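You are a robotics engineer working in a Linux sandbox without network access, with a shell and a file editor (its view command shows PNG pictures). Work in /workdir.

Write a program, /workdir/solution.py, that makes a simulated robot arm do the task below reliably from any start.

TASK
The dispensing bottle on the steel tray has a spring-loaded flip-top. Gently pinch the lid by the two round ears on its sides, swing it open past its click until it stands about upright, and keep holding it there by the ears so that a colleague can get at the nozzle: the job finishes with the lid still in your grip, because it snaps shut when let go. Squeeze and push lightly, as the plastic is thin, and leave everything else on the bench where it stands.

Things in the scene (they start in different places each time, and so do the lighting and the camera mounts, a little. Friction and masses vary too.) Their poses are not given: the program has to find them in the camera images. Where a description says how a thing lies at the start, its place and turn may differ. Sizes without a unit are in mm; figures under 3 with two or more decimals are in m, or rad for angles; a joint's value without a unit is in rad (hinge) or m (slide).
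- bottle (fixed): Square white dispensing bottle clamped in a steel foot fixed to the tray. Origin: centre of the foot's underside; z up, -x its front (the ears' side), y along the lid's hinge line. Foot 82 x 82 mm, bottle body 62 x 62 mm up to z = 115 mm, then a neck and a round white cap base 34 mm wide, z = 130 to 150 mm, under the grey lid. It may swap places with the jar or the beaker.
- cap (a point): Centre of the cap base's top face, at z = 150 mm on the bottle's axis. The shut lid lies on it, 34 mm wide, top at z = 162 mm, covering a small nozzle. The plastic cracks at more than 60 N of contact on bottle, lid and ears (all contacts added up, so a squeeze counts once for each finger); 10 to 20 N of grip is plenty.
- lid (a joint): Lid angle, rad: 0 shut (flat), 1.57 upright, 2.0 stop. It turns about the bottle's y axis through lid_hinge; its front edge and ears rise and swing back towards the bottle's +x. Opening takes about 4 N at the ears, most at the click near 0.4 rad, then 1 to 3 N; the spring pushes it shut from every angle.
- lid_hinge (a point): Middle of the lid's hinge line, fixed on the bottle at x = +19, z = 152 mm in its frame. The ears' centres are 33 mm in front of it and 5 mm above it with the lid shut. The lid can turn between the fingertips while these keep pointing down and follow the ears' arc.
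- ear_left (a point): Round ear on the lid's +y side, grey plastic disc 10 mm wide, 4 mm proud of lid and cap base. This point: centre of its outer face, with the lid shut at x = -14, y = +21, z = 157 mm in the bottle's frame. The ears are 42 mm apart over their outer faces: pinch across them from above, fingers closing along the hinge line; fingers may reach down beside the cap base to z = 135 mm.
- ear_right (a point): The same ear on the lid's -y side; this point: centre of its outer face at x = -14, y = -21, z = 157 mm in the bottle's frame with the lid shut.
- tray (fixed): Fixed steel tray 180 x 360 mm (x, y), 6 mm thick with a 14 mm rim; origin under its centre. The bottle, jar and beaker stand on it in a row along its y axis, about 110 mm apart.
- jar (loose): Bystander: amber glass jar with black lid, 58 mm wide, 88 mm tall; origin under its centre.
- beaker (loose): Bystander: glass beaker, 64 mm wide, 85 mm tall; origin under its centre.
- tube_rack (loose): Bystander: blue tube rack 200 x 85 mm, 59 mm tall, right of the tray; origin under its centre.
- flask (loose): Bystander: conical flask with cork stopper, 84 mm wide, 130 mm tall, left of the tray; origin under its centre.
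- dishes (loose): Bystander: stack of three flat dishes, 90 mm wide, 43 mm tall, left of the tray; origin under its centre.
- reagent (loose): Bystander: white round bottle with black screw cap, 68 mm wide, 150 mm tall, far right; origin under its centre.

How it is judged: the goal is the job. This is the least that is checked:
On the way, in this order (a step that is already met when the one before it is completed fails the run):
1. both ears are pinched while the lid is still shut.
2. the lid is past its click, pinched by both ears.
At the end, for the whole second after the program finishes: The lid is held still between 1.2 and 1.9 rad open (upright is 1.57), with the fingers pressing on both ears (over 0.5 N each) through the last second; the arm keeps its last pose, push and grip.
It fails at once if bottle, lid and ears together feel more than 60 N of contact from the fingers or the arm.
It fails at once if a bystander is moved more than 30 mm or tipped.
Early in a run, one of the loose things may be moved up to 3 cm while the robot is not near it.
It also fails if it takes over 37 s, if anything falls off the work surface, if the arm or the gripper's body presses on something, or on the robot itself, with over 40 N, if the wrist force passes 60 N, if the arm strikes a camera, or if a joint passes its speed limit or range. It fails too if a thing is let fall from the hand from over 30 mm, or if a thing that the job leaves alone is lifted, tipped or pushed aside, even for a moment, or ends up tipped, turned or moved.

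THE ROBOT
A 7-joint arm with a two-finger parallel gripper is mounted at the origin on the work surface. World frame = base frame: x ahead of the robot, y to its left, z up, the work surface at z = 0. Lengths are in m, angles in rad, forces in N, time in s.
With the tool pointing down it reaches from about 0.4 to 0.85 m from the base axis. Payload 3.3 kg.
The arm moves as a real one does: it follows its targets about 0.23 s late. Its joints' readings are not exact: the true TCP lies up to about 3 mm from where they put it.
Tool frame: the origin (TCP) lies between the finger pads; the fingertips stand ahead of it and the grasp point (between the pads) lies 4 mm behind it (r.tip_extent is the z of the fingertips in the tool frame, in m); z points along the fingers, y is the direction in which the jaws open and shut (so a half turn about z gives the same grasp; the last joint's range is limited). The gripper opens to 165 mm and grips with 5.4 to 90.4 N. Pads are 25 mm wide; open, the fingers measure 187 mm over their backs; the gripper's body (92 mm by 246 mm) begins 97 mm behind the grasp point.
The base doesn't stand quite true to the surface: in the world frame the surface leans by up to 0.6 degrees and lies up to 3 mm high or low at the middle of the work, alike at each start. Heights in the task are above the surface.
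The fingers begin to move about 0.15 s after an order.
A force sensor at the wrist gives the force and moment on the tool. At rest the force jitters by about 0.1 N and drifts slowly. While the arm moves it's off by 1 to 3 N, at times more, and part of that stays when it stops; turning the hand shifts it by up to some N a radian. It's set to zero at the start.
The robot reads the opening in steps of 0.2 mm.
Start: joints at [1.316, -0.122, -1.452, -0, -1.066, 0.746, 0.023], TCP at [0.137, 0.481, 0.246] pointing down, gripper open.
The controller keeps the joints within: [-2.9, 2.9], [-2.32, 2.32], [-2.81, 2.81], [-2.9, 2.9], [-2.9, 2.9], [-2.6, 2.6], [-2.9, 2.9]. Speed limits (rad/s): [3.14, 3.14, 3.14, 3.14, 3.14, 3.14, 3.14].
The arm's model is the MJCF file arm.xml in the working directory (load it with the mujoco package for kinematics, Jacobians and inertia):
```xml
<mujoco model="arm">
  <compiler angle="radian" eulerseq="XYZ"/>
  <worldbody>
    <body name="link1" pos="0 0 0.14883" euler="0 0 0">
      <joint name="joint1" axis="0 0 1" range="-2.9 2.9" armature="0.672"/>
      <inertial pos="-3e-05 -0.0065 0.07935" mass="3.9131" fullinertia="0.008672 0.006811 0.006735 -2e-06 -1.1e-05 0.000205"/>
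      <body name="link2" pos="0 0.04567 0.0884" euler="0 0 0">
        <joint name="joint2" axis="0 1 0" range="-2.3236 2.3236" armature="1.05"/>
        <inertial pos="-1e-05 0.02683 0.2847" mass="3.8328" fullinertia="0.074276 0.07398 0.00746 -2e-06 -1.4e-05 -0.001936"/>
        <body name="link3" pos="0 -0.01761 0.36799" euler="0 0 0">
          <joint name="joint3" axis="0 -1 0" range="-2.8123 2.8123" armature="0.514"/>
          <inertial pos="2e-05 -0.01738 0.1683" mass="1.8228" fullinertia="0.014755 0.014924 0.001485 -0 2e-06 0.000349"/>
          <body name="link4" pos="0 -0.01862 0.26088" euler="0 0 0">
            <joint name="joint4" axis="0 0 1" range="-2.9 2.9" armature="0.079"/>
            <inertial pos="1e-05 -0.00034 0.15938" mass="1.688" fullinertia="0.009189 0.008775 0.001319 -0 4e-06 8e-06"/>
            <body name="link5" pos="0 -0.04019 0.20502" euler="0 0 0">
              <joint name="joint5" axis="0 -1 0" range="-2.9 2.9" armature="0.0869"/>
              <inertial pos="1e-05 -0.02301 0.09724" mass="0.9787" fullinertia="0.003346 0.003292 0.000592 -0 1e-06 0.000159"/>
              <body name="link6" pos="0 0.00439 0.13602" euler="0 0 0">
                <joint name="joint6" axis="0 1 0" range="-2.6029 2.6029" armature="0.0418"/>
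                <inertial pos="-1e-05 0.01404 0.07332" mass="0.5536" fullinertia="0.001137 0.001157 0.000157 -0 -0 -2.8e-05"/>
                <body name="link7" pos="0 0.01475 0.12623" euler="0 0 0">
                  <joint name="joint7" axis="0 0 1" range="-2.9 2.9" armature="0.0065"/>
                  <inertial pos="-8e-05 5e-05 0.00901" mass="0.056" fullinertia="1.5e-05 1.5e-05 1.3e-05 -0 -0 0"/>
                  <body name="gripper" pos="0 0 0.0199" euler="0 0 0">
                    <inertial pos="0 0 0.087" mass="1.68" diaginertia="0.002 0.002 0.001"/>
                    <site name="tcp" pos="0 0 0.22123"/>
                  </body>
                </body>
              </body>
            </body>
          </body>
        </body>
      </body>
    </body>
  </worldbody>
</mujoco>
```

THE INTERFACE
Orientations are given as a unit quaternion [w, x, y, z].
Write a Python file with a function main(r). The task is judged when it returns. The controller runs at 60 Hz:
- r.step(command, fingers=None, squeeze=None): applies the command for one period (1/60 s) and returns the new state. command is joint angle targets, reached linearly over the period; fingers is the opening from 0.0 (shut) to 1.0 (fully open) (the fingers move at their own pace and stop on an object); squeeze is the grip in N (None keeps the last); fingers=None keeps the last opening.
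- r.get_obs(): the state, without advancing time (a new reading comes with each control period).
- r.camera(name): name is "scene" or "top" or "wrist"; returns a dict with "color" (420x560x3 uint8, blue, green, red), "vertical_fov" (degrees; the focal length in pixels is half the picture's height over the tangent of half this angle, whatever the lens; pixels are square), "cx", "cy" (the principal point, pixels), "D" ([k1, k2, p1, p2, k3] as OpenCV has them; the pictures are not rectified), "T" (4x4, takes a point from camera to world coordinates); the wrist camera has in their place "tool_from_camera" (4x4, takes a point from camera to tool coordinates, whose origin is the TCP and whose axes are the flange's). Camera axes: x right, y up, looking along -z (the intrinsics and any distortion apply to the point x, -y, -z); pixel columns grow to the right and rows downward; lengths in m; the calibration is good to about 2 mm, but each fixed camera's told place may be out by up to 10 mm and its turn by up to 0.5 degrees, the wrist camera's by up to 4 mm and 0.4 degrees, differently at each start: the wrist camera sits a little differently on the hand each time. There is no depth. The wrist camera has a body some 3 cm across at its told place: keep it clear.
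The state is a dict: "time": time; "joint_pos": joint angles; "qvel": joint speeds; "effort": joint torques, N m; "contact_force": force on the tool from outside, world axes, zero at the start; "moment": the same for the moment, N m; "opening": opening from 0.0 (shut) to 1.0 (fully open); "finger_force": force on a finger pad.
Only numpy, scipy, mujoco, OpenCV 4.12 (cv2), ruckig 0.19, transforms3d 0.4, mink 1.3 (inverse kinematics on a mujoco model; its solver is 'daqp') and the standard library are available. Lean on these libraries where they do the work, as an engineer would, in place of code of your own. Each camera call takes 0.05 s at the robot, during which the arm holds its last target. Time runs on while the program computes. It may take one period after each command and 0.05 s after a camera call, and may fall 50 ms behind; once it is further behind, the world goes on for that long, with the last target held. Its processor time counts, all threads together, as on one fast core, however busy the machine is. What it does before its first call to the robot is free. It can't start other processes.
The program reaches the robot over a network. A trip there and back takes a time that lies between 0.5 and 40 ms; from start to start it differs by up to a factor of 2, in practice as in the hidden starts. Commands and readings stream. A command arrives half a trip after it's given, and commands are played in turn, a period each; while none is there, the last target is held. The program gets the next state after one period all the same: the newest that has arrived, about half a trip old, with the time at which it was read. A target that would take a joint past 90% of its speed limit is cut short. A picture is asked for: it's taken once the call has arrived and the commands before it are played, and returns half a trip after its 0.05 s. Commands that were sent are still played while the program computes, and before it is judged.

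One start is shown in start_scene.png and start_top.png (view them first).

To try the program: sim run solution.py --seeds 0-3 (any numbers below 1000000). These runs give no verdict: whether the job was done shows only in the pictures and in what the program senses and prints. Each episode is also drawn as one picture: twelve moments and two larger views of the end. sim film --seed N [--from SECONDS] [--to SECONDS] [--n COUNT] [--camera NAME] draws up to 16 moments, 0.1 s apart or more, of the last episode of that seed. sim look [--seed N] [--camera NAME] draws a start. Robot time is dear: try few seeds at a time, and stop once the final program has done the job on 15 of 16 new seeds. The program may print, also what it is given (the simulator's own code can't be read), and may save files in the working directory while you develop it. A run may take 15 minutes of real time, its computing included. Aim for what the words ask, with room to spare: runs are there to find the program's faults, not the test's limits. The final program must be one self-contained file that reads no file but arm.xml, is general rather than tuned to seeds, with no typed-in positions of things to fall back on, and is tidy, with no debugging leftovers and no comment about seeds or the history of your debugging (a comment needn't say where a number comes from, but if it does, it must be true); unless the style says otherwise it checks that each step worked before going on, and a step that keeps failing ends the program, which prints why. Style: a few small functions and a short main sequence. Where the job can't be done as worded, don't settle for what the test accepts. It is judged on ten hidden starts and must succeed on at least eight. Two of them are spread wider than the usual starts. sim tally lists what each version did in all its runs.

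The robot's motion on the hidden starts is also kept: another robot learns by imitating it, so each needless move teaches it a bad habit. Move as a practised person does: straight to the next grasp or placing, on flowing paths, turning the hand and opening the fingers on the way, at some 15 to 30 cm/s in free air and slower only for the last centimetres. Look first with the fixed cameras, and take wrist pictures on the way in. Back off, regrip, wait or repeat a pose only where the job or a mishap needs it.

View /workdir/start_scene.png

View /workdir/start_top.png

```bash
cd /workdir; ls -la; cat arm.xml | head -5; sim --help; sim run --help; sim look --help; nproc
```

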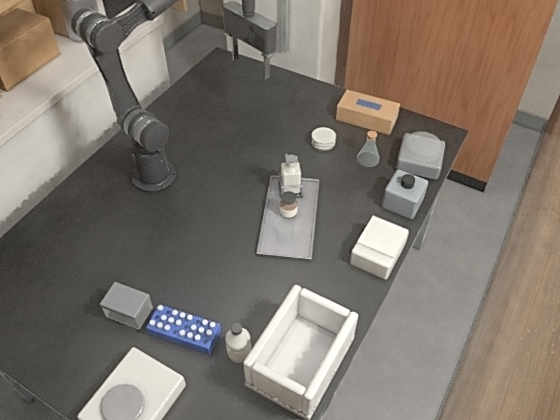

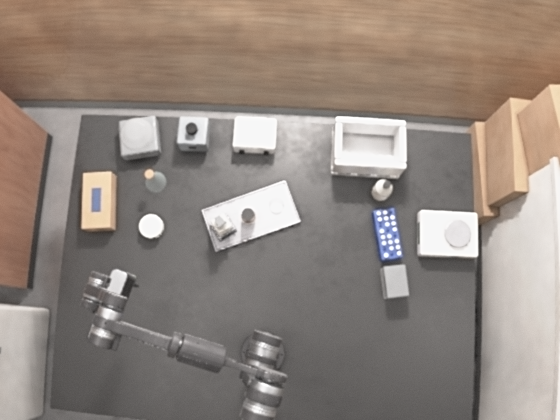

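```text
total 616
drwxr-xr-x  3 agent agent   4096 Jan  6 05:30 .
drwxr-xr-x 23 root  root    4096 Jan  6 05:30 ..
-rw-r--r--  1 agent agent   2413 Jan  1  1970 arm.xml
drwxr-xr-x  2 agent agent   4096 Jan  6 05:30 pics
-rw-r--r--  1 agent agent 336560 Jan  1  1970 start_scene.png
-rw-r--r--  1 agent agent 272136 Jan  1  1970 start_top.png
<mujoco model="arm">
  <compiler angle="radian" eulerseq="XYZ"/>
  <worldbody>
    <body name="link1" pos="0 0 0.14883" euler="0 0 0">
      <joint name="joint1" axis="0 0 1" range="-2.9 2.9" armature="0.672"/>
usage: sim [-h] {run,look,film,tally} ...

positional arguments:
  {run,look,film,tally}

options:
  -h, --help            show this help message and exit
usage: sim run [-h] [--seeds SEEDS] [--film] program

positional arguments:
  program

options:
  -h, --help     show this help message and exit
  --seeds SEEDS
  --film
usage: sim look [-h] [--seed SEED] [--camera CAMERA]

options:
  -h, --help       show this help message and exit
  --seed SEED
  --camera CAMERA
4
```

```bash
cd /workdir; mkdir -p dev; cat > dev/cap.py <<'E'
import pickle, numpy as np, time
def main(r):
    d={n:r.camera(n) for n in ("scene","top","wrist")}
    d['obs']=r.get_obs()
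    np.set_printoptions(precision=4,suppress=True)
    for n in ("scene","top","wrist"):
        print(n,{k:v for k,v in d[n].items() if k!='color'})
    print(d['obs'], r.tip_extent, [a for a in dir(r) if a[0]!='_'])
    pickle.dump(d,open('dev/start_%d.pkl'%(time.time()*1000),'wb'))
E
sim run dev/cap.py --seeds 0-1; ls dev pics; sim look --seed 2 --camera wrist
```

```text
seed 0: ran (1.54 s)
  peaks (forces smoothed over 0.04 s; joint_speed as a share of its limit): {'wrist_N': 0.02, 'joint_speed': 0.0}
  printed:
    scene {'vertical_fov': 42.55001137547795, 'cx': 271.91199267675944, 'cy': 206.24661649235733, 'D': array([-0.1173,  0.    ,  0.    ,  0.    ,  0.    ]), 'T': array([[ 0.8705, -0.3796,  0.3133,  1.0741],
           [ 0.4921,  0.66  , -0.5677, -1.0235],
           [ 0.0087,  0.6483,  0.7613,  1.4727],
           [ 0.    ,  0.    ,  0.    ,  1.    ]])}
    top {'vertical_fov': 43.42550085921623, 'cx': 272.15994206931083, 'cy': 210.59610793015779, 'D': array([-0.2055,  0.    ,  0.    ,  0.    ,  0.    ]), 'T': array([[-0.0101,  0.9799, -0.1992,  0.1371],
           [-0.9999, -0.0117, -0.0069, -0.0487],
           [-0.0091,  0.1991,  0.9799,  2.071 ],
           [ 0.    ,  0.    ,  0.    ,  1.    ]])}
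    wrist {'vertical_fov': 65.70223727117549, 'cx': 281.0570925391967, 'cy': 213.74297288934852, 'D': array([-0.0634,  0.    ,  0.    ,  0.    ,  0.    ]), 'tool_from_camera': array([[ 0.0004, -0.9788, -0.2049, -0.0666],
           [-1.    , -0.0007,  0.0012,  0.0009],
           [-0.0014,  0.2049, -0.9788, -0.203 ],
           [ 0.    ,  0.    ,  0.    ,  1.    ]])}
    {'time': 0.225, 'joint_pos': array([ 1.3145, -0.1201, -1.452 ,  0.    , -1.0671,  0.7439,  0.0233]), 'qvel': array([ 0.0017,  0.0009,  0.    , -0.    ,  0.0008, -0.0008,  0.0009]), 'effort': array([  0.1076, -22.8323,  30.8602,  -1.5917,   2.4359,   0.103 ,
            -0.0044]), 'contact_force': array([ 0.1036,  0.0338, -0.0907]), 'moment': array([-0.0068,  0.0192,  0.0008]), 'finger_force': 0.0, 'opening': 1.000169450496248} 0.008 ['PlanningError', 'camera', 'get_obs', 'step', 'tip_extent']
seed 1: ran (1.57 s)
  peaks (forces smoothed over 0.04 s; joint_speed as a share of its limit): {'wrist_N': 0.02, 'joint_speed': 0.0}
  printed:
    scene {'vertical_fov': 42.55001137547795, 'cx': 271.91199267675944, 'cy': 206.24661649235733, 'D': array([-0.1173,  0.    ,  0.    ,  0.    ,  0.    ]), 'T': array([[ 0.8717, -0.3758,  0.3147,  1.0789],
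           [ 0.4898,  0.646 , -0.5854, -1.0434],
           [ 0.0167,  0.6644,  0.7472,  1.4304],
           [ 0.    ,  0.    ,  0.    ,  1.    ]])}
    top {'vertical_fov': 43.42550085921623, 'cx': 272.15994206931083, 'cy': 210.59610793015779, 'D': array([-0.2055,  0.    ,  0.    ,  0.    ,  0.    ]), 'T': array([[-0.0323,  0.9785, -0.2038,  0.1146],
           [-0.9993, -0.0358, -0.0138, -0.0368],
           [-0.0208,  0.2032,  0.9789,  2.0889],
           [ 0.    ,  0.    ,  0.    ,  1.    ]])}
    wrist {'vertical_fov': 65.70223727117549, 'cx': 281.0570925391967, 'cy': 213.74297288934852, 'D': array([-0.0634,  0.    ,  0.    ,  0.    ,  0.    ]), 'tool_from_camera': array([[ 0.0004, -0.9788, -0.2049, -0.0666],
           [-1.    , -0.0007,  0.0012,  0.0009],
           [-0.0014,  0.2049, -0.9788, -0.203 ],
           [ 0.    ,  0.    ,  0.    ,  1.    ]])}
    {'time': 0.25, 'joint_pos': array([ 1.3144, -0.1201, -1.452 ,  0.    , -1.0671,  0.7439,  0.0233]), 'qvel': array([ 0.001 ,  0.0001,  0.0006, -0.0014, -0.0011,  0.0001, -0.0015]), 'effort': array([  0.059 , -22.8152,  30.8406,  -1.6394,   2.4812,   0.1213,
            -0.0006]), 'contact_force': array([-0.0132,  0.0224, -0.1722]), 'moment': array([ 0.    , -0.004 ,  0.0012]), 'finger_force': 0.0, 'opening': 1.000169450496248} 0.008 ['PlanningError', 'camera', 'get_obs', 'step', 'tip_extent']
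2 run
dev:
cap.py
start_1799213454918.pkl
start_1799213455015.pkl

pics:
picture: /workdir/pics/look_1.png
```

```bash
cd /workdir; rm dev/*.pkl; cat > dev/cap.py <<'E'
import pickle, glob
def main(r):
    d={n:r.camera(n) for n in ("scene","top")}
    key=int(abs(d['top']['T'][0,3])*1e6)
    pickle.dump(d,open('dev/start_%d.pkl'%key,'wb')); print(key)
E
sim run dev/cap.py --seeds 0-11 | grep -E '^seed|^    [0-9]'; ls pics
```

View /workdir/pics/look_1.png

```text
seed 0: ran (1.46 s)
    137107
seed 1: ran (1.48 s)
    114562
seed 2: ran (1.46 s)
    129447
seed 3: ran (1.48 s)
    142011
seed 4: ran (1.46 s)
    116430
seed 5: ran (1.47 s)
    126641
seed 6: ran (1.47 s)
    152012
seed 7: ran (1.46 s)
    110430
seed 8: ran (1.47 s)
    148507
seed 9: ran (1.46 s)
    129503
seed 10: ran (1.48 s)
    153692
seed 11: ran (1.48 s)
    121357
look_1.png
```

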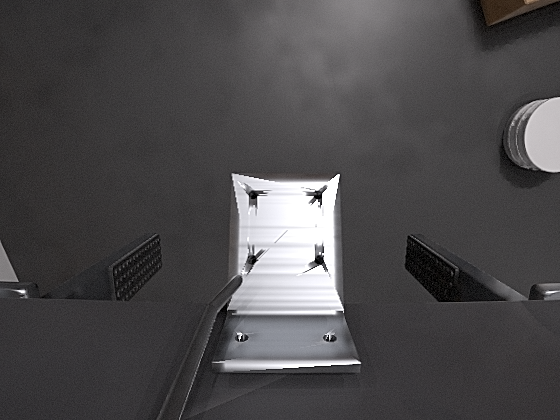

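```bash
cd /workdir; i=0; for k in 137107 114562 129447 142011 116430 126641 152012 110430 148507 129503 153692 121357; do mv dev/start_$k.pkl dev/s$i.pkl; i=$((i+1)); done
cat > dev/u.py <<'E'
import numpy as np, cv2, pickle
def proj(cam,P,T=None):
    T=cam['T'] if T is None else T
    p=(P-T[:3,3])@T[:3,:3]
    x=p[...,0]/-p[...,2]; y=p[...,1]/p[...,2]
    f=210/np.tan(np.radians(cam['vertical_fov'])/2)
    s=f*(1+cam['D'][0]*(x*x+y*y))
    return np.stack([cam['cx']+s*x,cam['cy']+s*y],-1)
E
cat > dev/v.py <<'E'
from u import *
for n in ('top','scene'):
    ims=[]
    for i in range(12):
        c=pickle.load(open(f's{i}.pkl','rb'))[n]
        u,v=proj(c,np.array([.58,0,.05])).astype(int)
        ims.append(cv2.resize(c['color'][v-65:v+65,u-80:u+80],None,fx=3,fy=3,interpolation=cv2.INTER_CUBIC))
    cv2.imwrite(n+'.png',np.vstack([np.hstack(ims[k*4:k*4+4]) for k in range(3)]))
E
cd dev; python v.py
```

View /workdir/dev/top.png

View /workdir/dev/scene.png

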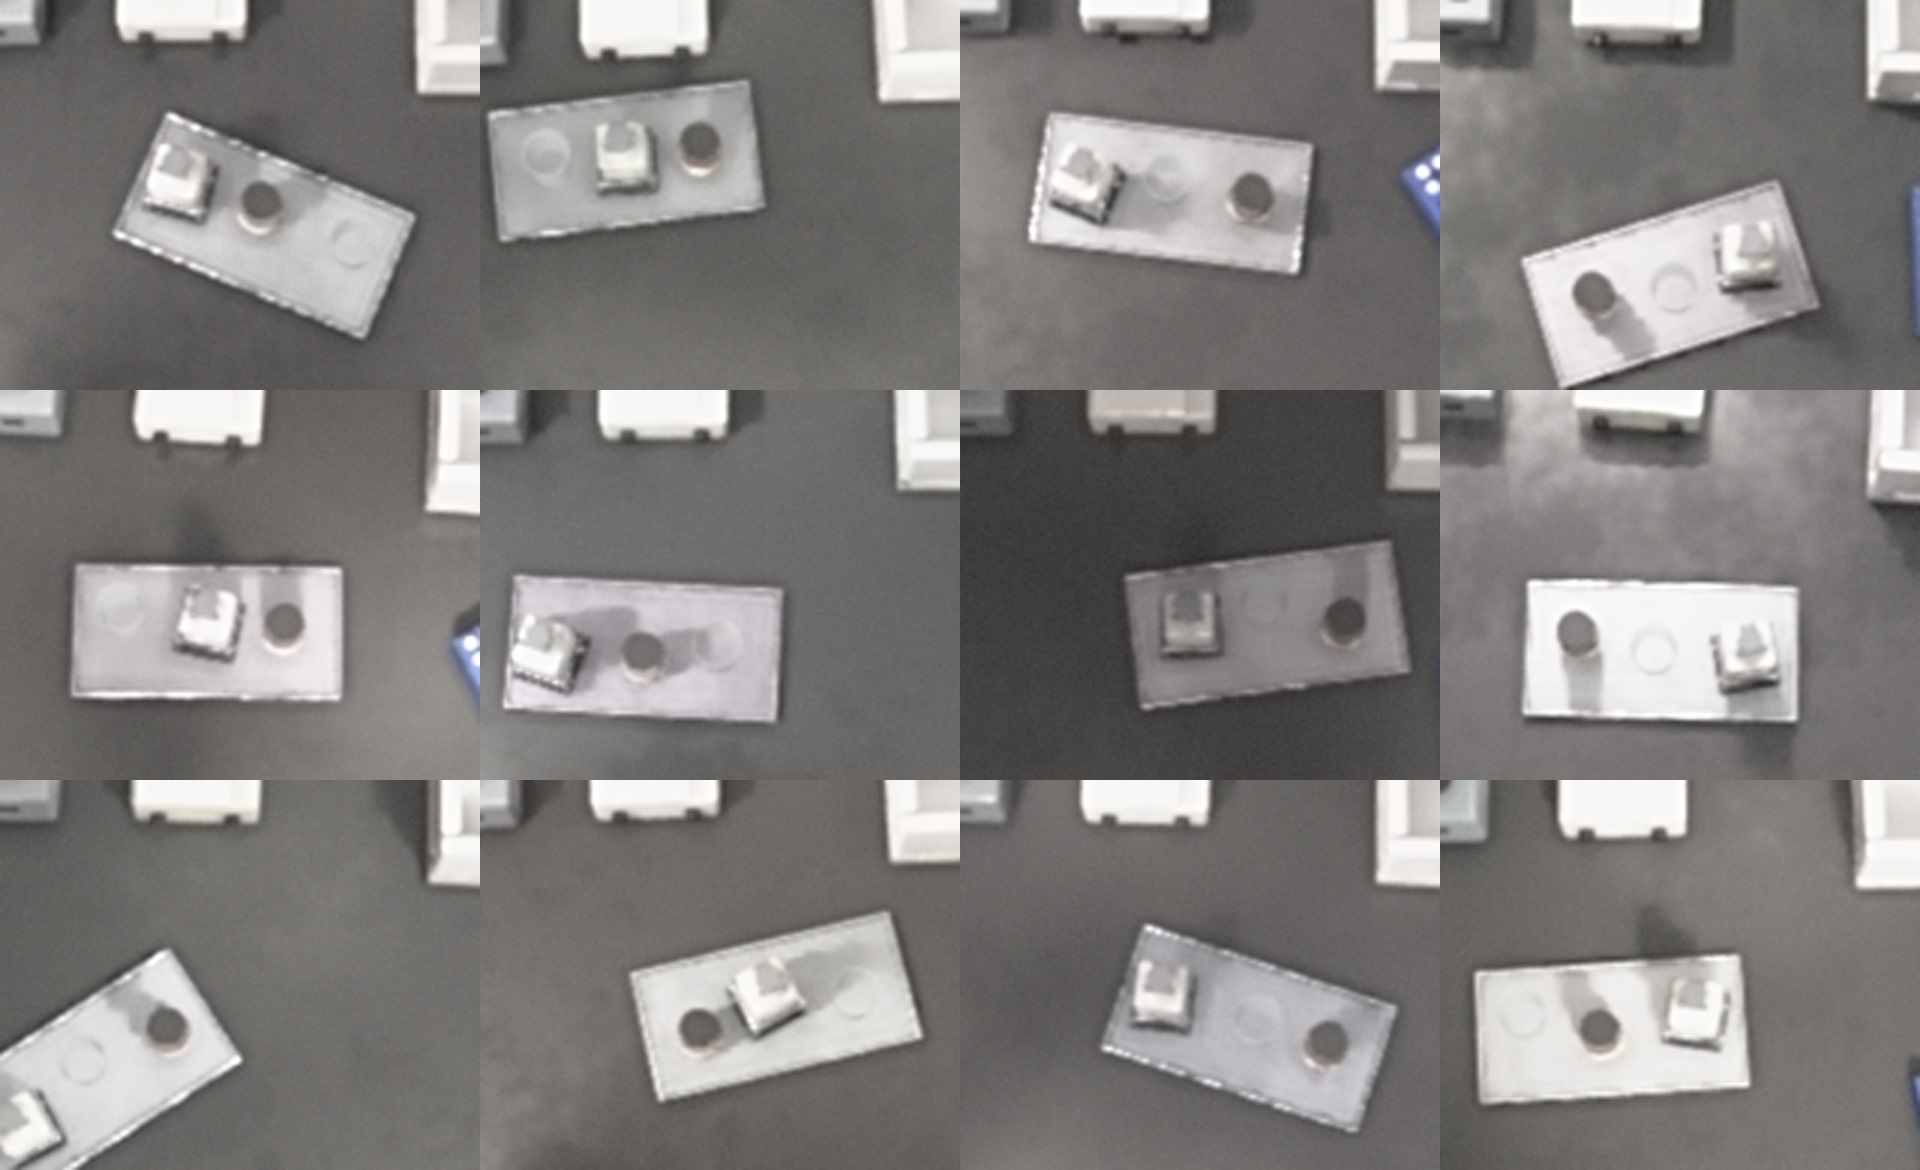

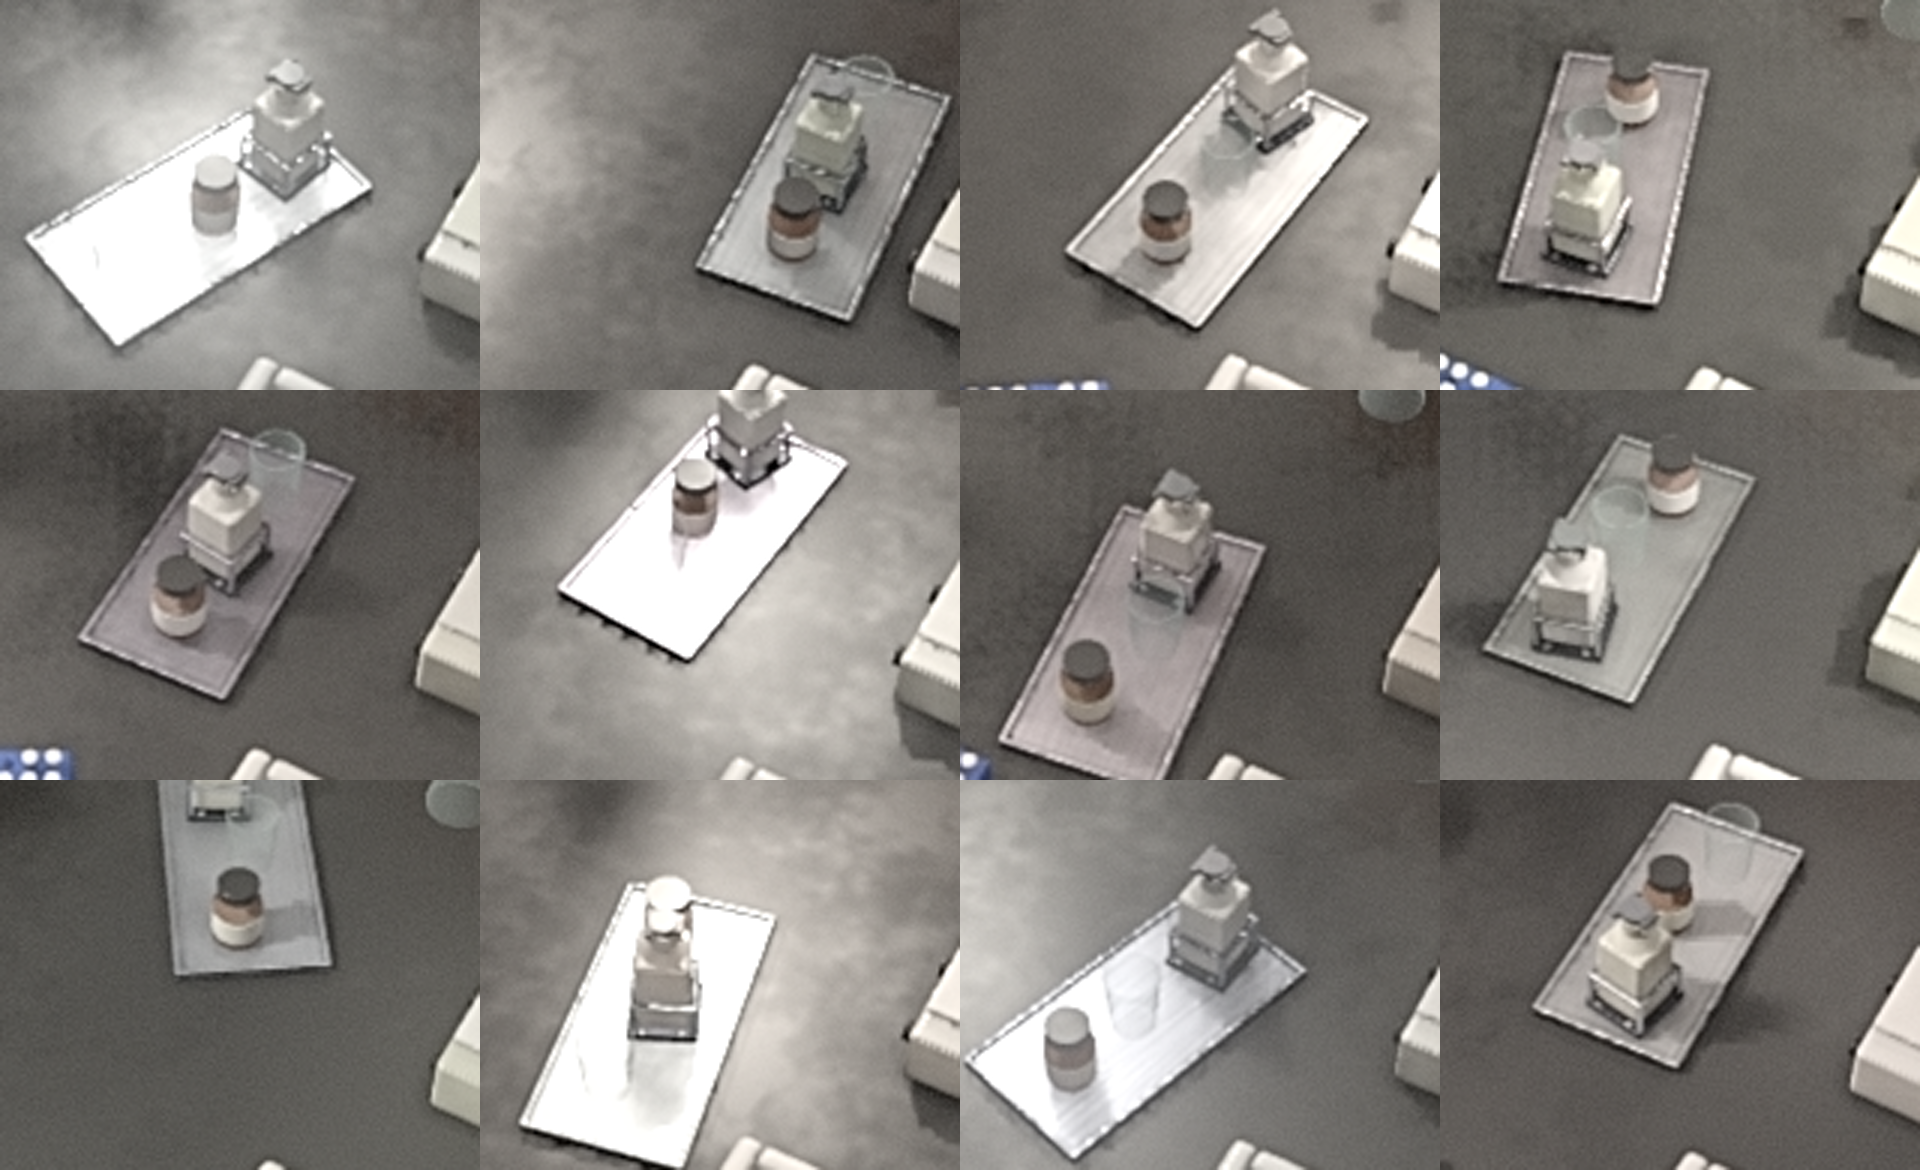

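```bash
cd /workdir/dev; cat > coarse.py <<'E'
from u import *
import time
def rot(a): return np.array([[np.cos(a),-np.sin(a),0],[np.sin(a),np.cos(a),0],[0,0,1]])
def find_tray(cam):
    res=.004
    xs=np.arange(.2,1.0,res); ys=np.arange(-.55,.55,res)
    P=np.stack([*np.meshgrid(xs,ys),np.full((len(ys),len(xs)),.014)],-1)
    g=np.log(cv2.cvtColor(cam['color'],cv2.COLOR_BGR2GRAY).astype('f4')+10)
    m=cv2.GaussianBlur(cv2.remap(g,proj(cam,P).astype('f4'),None,cv2.INTER_LINEAR,borderMode=cv2.BORDER_REPLICATE),(0,0),1.2)
    gy,gx=np.gradient(m); n=np.hypot(gx,gy)+.03; gx/=n; gy/=n
    best=[]
    for a in np.radians(np.arange(-90,90,3)):
        R=rot(a)[:2,:2]; s=np.zeros_like(m); 
        pad=60
        tot=[]
        for ax,sg in((0,1),(0,-1),(1,1),(1,-1)):
            half=np.array([.09,.18]); 
            G=np.pad(-sg*(gx*R[0,ax]+gy*R[1,ax]),pad); s=np.zeros_like(m)
            for t in np.linspace(-.9,.9,8):
                p=half*np.array([sg,t] if ax==0 else [t,sg])
                i,j=np.round(R@p/res).astype(int)+pad
                s+=G[j:j+len(ys),i:i+len(xs)]
            tot.append(s/8)
        s=np.mean(tot,0)
        j,i=np.unravel_index(s.argmax(),s.shape); best.append((s[j,i],xs[i],ys[j],a))
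    return max(best),best
if __name__=='__main__':
  for i in range(12):
    c=pickle.load(open(f's{i}.pkl','rb'))['top']
    t=time.time(); b,al=find_tray(c); 
    print(i,np.round(b,3),np.round(max(x for x in al if np.hypot(x[1]-b[1],x[2]-b[2])>.12),3),time.time()-t)
E
python coarse.py
python - <<'E'
import mujoco,numpy as np
m=mujoco.MjModel.from_xml_path('../arm.xml');d=mujoco.MjData(m);d.qpos[:]=[1.316,-0.122,-1.452,0,-1.066,0.746,0.023];mujoco.mj_kinematics(m,d);print(d.site_xpos,d.site_xmat.reshape(3,3),d.xpos)
E
```

```text
0 [ 0.846  0.552 -0.026 -0.419] [ 0.465  0.816 -0.414  0.   ] 0.1417984962463379
1 [0.832 0.648 0.134 0.105] [ 0.391  0.796 -0.438 -1.571] 0.13190698623657227
2 [ 0.828  0.592  0.042 -0.105] [0.471 0.8   0.094 1.518] 0.14055776596069336
3 [0.837 0.472 0.014 0.314] [ 0.474  0.816 -0.426  0.   ] 0.1192777156829834
4 [0.844 0.528 0.046 0.052] [ 0.393  0.972  0.078 -1.571] 0.13817834854125977
5 [ 0.822  0.512  0.106 -0.052] [ 0.388  0.98   0.082 -1.571] 0.12443780899047852
6 [ 0.841  0.54  -0.086  0.157] [0.511 0.884 0.214 0.   ] 0.13056421279907227
7 [0.852 0.504 0.022 0.052] [ 0.442  0.584  0.118 -1.518] 0.12114214897155762
8 [0.839 0.448 0.202 0.628] [ 0.429  0.9   -0.434  0.   ] 0.13505983352661133
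9 [ 0.852  0.548 -0.07   0.209] [ 0.441  0.824 -0.41   0.   ] 0.12148594856262207
10 [ 0.822  0.52  -0.062 -0.314] [ 0.419  0.808 -0.41   0.   ] 0.13621258735656738
11 [0.86  0.516 0.098 0.052] [ 0.384  0.968  0.082 -1.571] 0.12504243850708008
[[0.13720938 0.4807393  0.24629885]] [[-2.74237106e-01 -9.61662102e-01 -1.02670974e-04]
 [-9.61662022e-01  2.74237125e-01 -3.94195078e-04]
 [ 4.07238661e-04 -9.36814117e-06 -9.99999917e-01]] [[ 0.          0.          0.        ]
 [ 0.          0.          0.14883   ]
 [-0.04419553  0.01151105  0.23723   ]
 [-0.03844168 -0.03626517  0.60248481]
 [ 0.04343441  0.20421529  0.66469845]
 [ 0.13251091  0.38676214  0.71359081]
 [ 0.15152089  0.4771664   0.61365882]
 [ 0.13723414  0.48083435  0.48742883]
 [ 0.1372321   0.48082651  0.46752883]]
```

```bash
cd /workdir/dev; cat > coarse2.py <<'E'
from coarse import *
def square(h,z,n=5,f=.8):
    t=np.linspace(-f,f,n)*h; P=[];D=[]
    for k in range(4):
        R=rot(k*np.pi/2)
        P+= [R@[h,s,z] for s in t]; D+=[R@[0,1,0]]*n
    return np.array(P),np.array(D)
def find_bottle(cam,tray):
    g=cv2.GaussianBlur(np.log(cv2.cvtColor(cam['color'],cv2.COLOR_BGR2GRAY).astype('f4')+10),(0,0),.6)
    X,Y=np.meshgrid(np.arange(-.05,.051,.003),np.arange(-.15,.151,.003))
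    C=np.c_[X.ravel(),Y.ravel(),0*X.ravel()]@rot(tray[2]).T+[tray[0],tray[1],.006]
    best=[]
    for a in tray[2]+np.radians(np.arange(-45,45,5)):
        def s(P): return cv2.remap(g,proj(cam,C[:,None]+P@rot(a).T).astype('f4'),None,cv2.INTER_LINEAR)
        body=s(square(.025,.113)[0]); foot=s(square(.038,.01)[0]); out=s(square(.048,.0)[0])
        sc=body.mean(1)-2*foot.mean(1)+out.mean(1)-body.std(1)
        k=sc.argmax(); best.append((sc[k],*C[k,:2],a))
    return max(best)
if __name__=='__main__':
  ims=[]
  for i in range(12):
    c=pickle.load(open(f's{i}.pkl','rb'))['top']
    tr=find_tray(c)[0][1:]; b=find_bottle(c,tr); print(i,np.round(b,3))
    im=cv2.resize(c['color'],None,fx=8,fy=8,interpolation=cv2.INTER_CUBIC)
    for h,z in((.031,.115),(.041,.005)):
        for p in proj(c,square(h,z)[0]@rot(b[3]).T+[b[1],b[2],.006]): cv2.circle(im,tuple((p*8+3.5).astype(int)),2,(0,0,255),-1)
    u,v=(proj(c,np.array([b[1],b[2],.06]))*8).astype(int); ims.append(im[v-200:v+200,u-200:u+200])
  cv2.imwrite('o.png',np.vstack([np.hstack(ims[k*4:k*4+4]) for k in range(3)]))
E
python coarse2.py
```

View /workdir/dev/o.png

```text
0 [ 0.524  0.603  0.079 -0.244]
1 [0.467 0.64  0.13  0.017]
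2 [ 0.719  0.599  0.156 -0.367]
3 [ 0.485  0.503 -0.086  0.14 ]
4 [ 0.416  0.535  0.046 -0.209]
5 [ 0.557  0.498  0.23  -0.314]
6 [0.408 0.531 0.016 0.07 ]
7 [ 0.636  0.499 -0.092  0.227]
8 [0.447 0.376 0.283 0.541]
9 [ 0.54   0.552 -0.054  0.471]
10 [ 0.422  0.552  0.054 -0.052]
11 [ 0.349  0.532 -0.018 -0.122]
```

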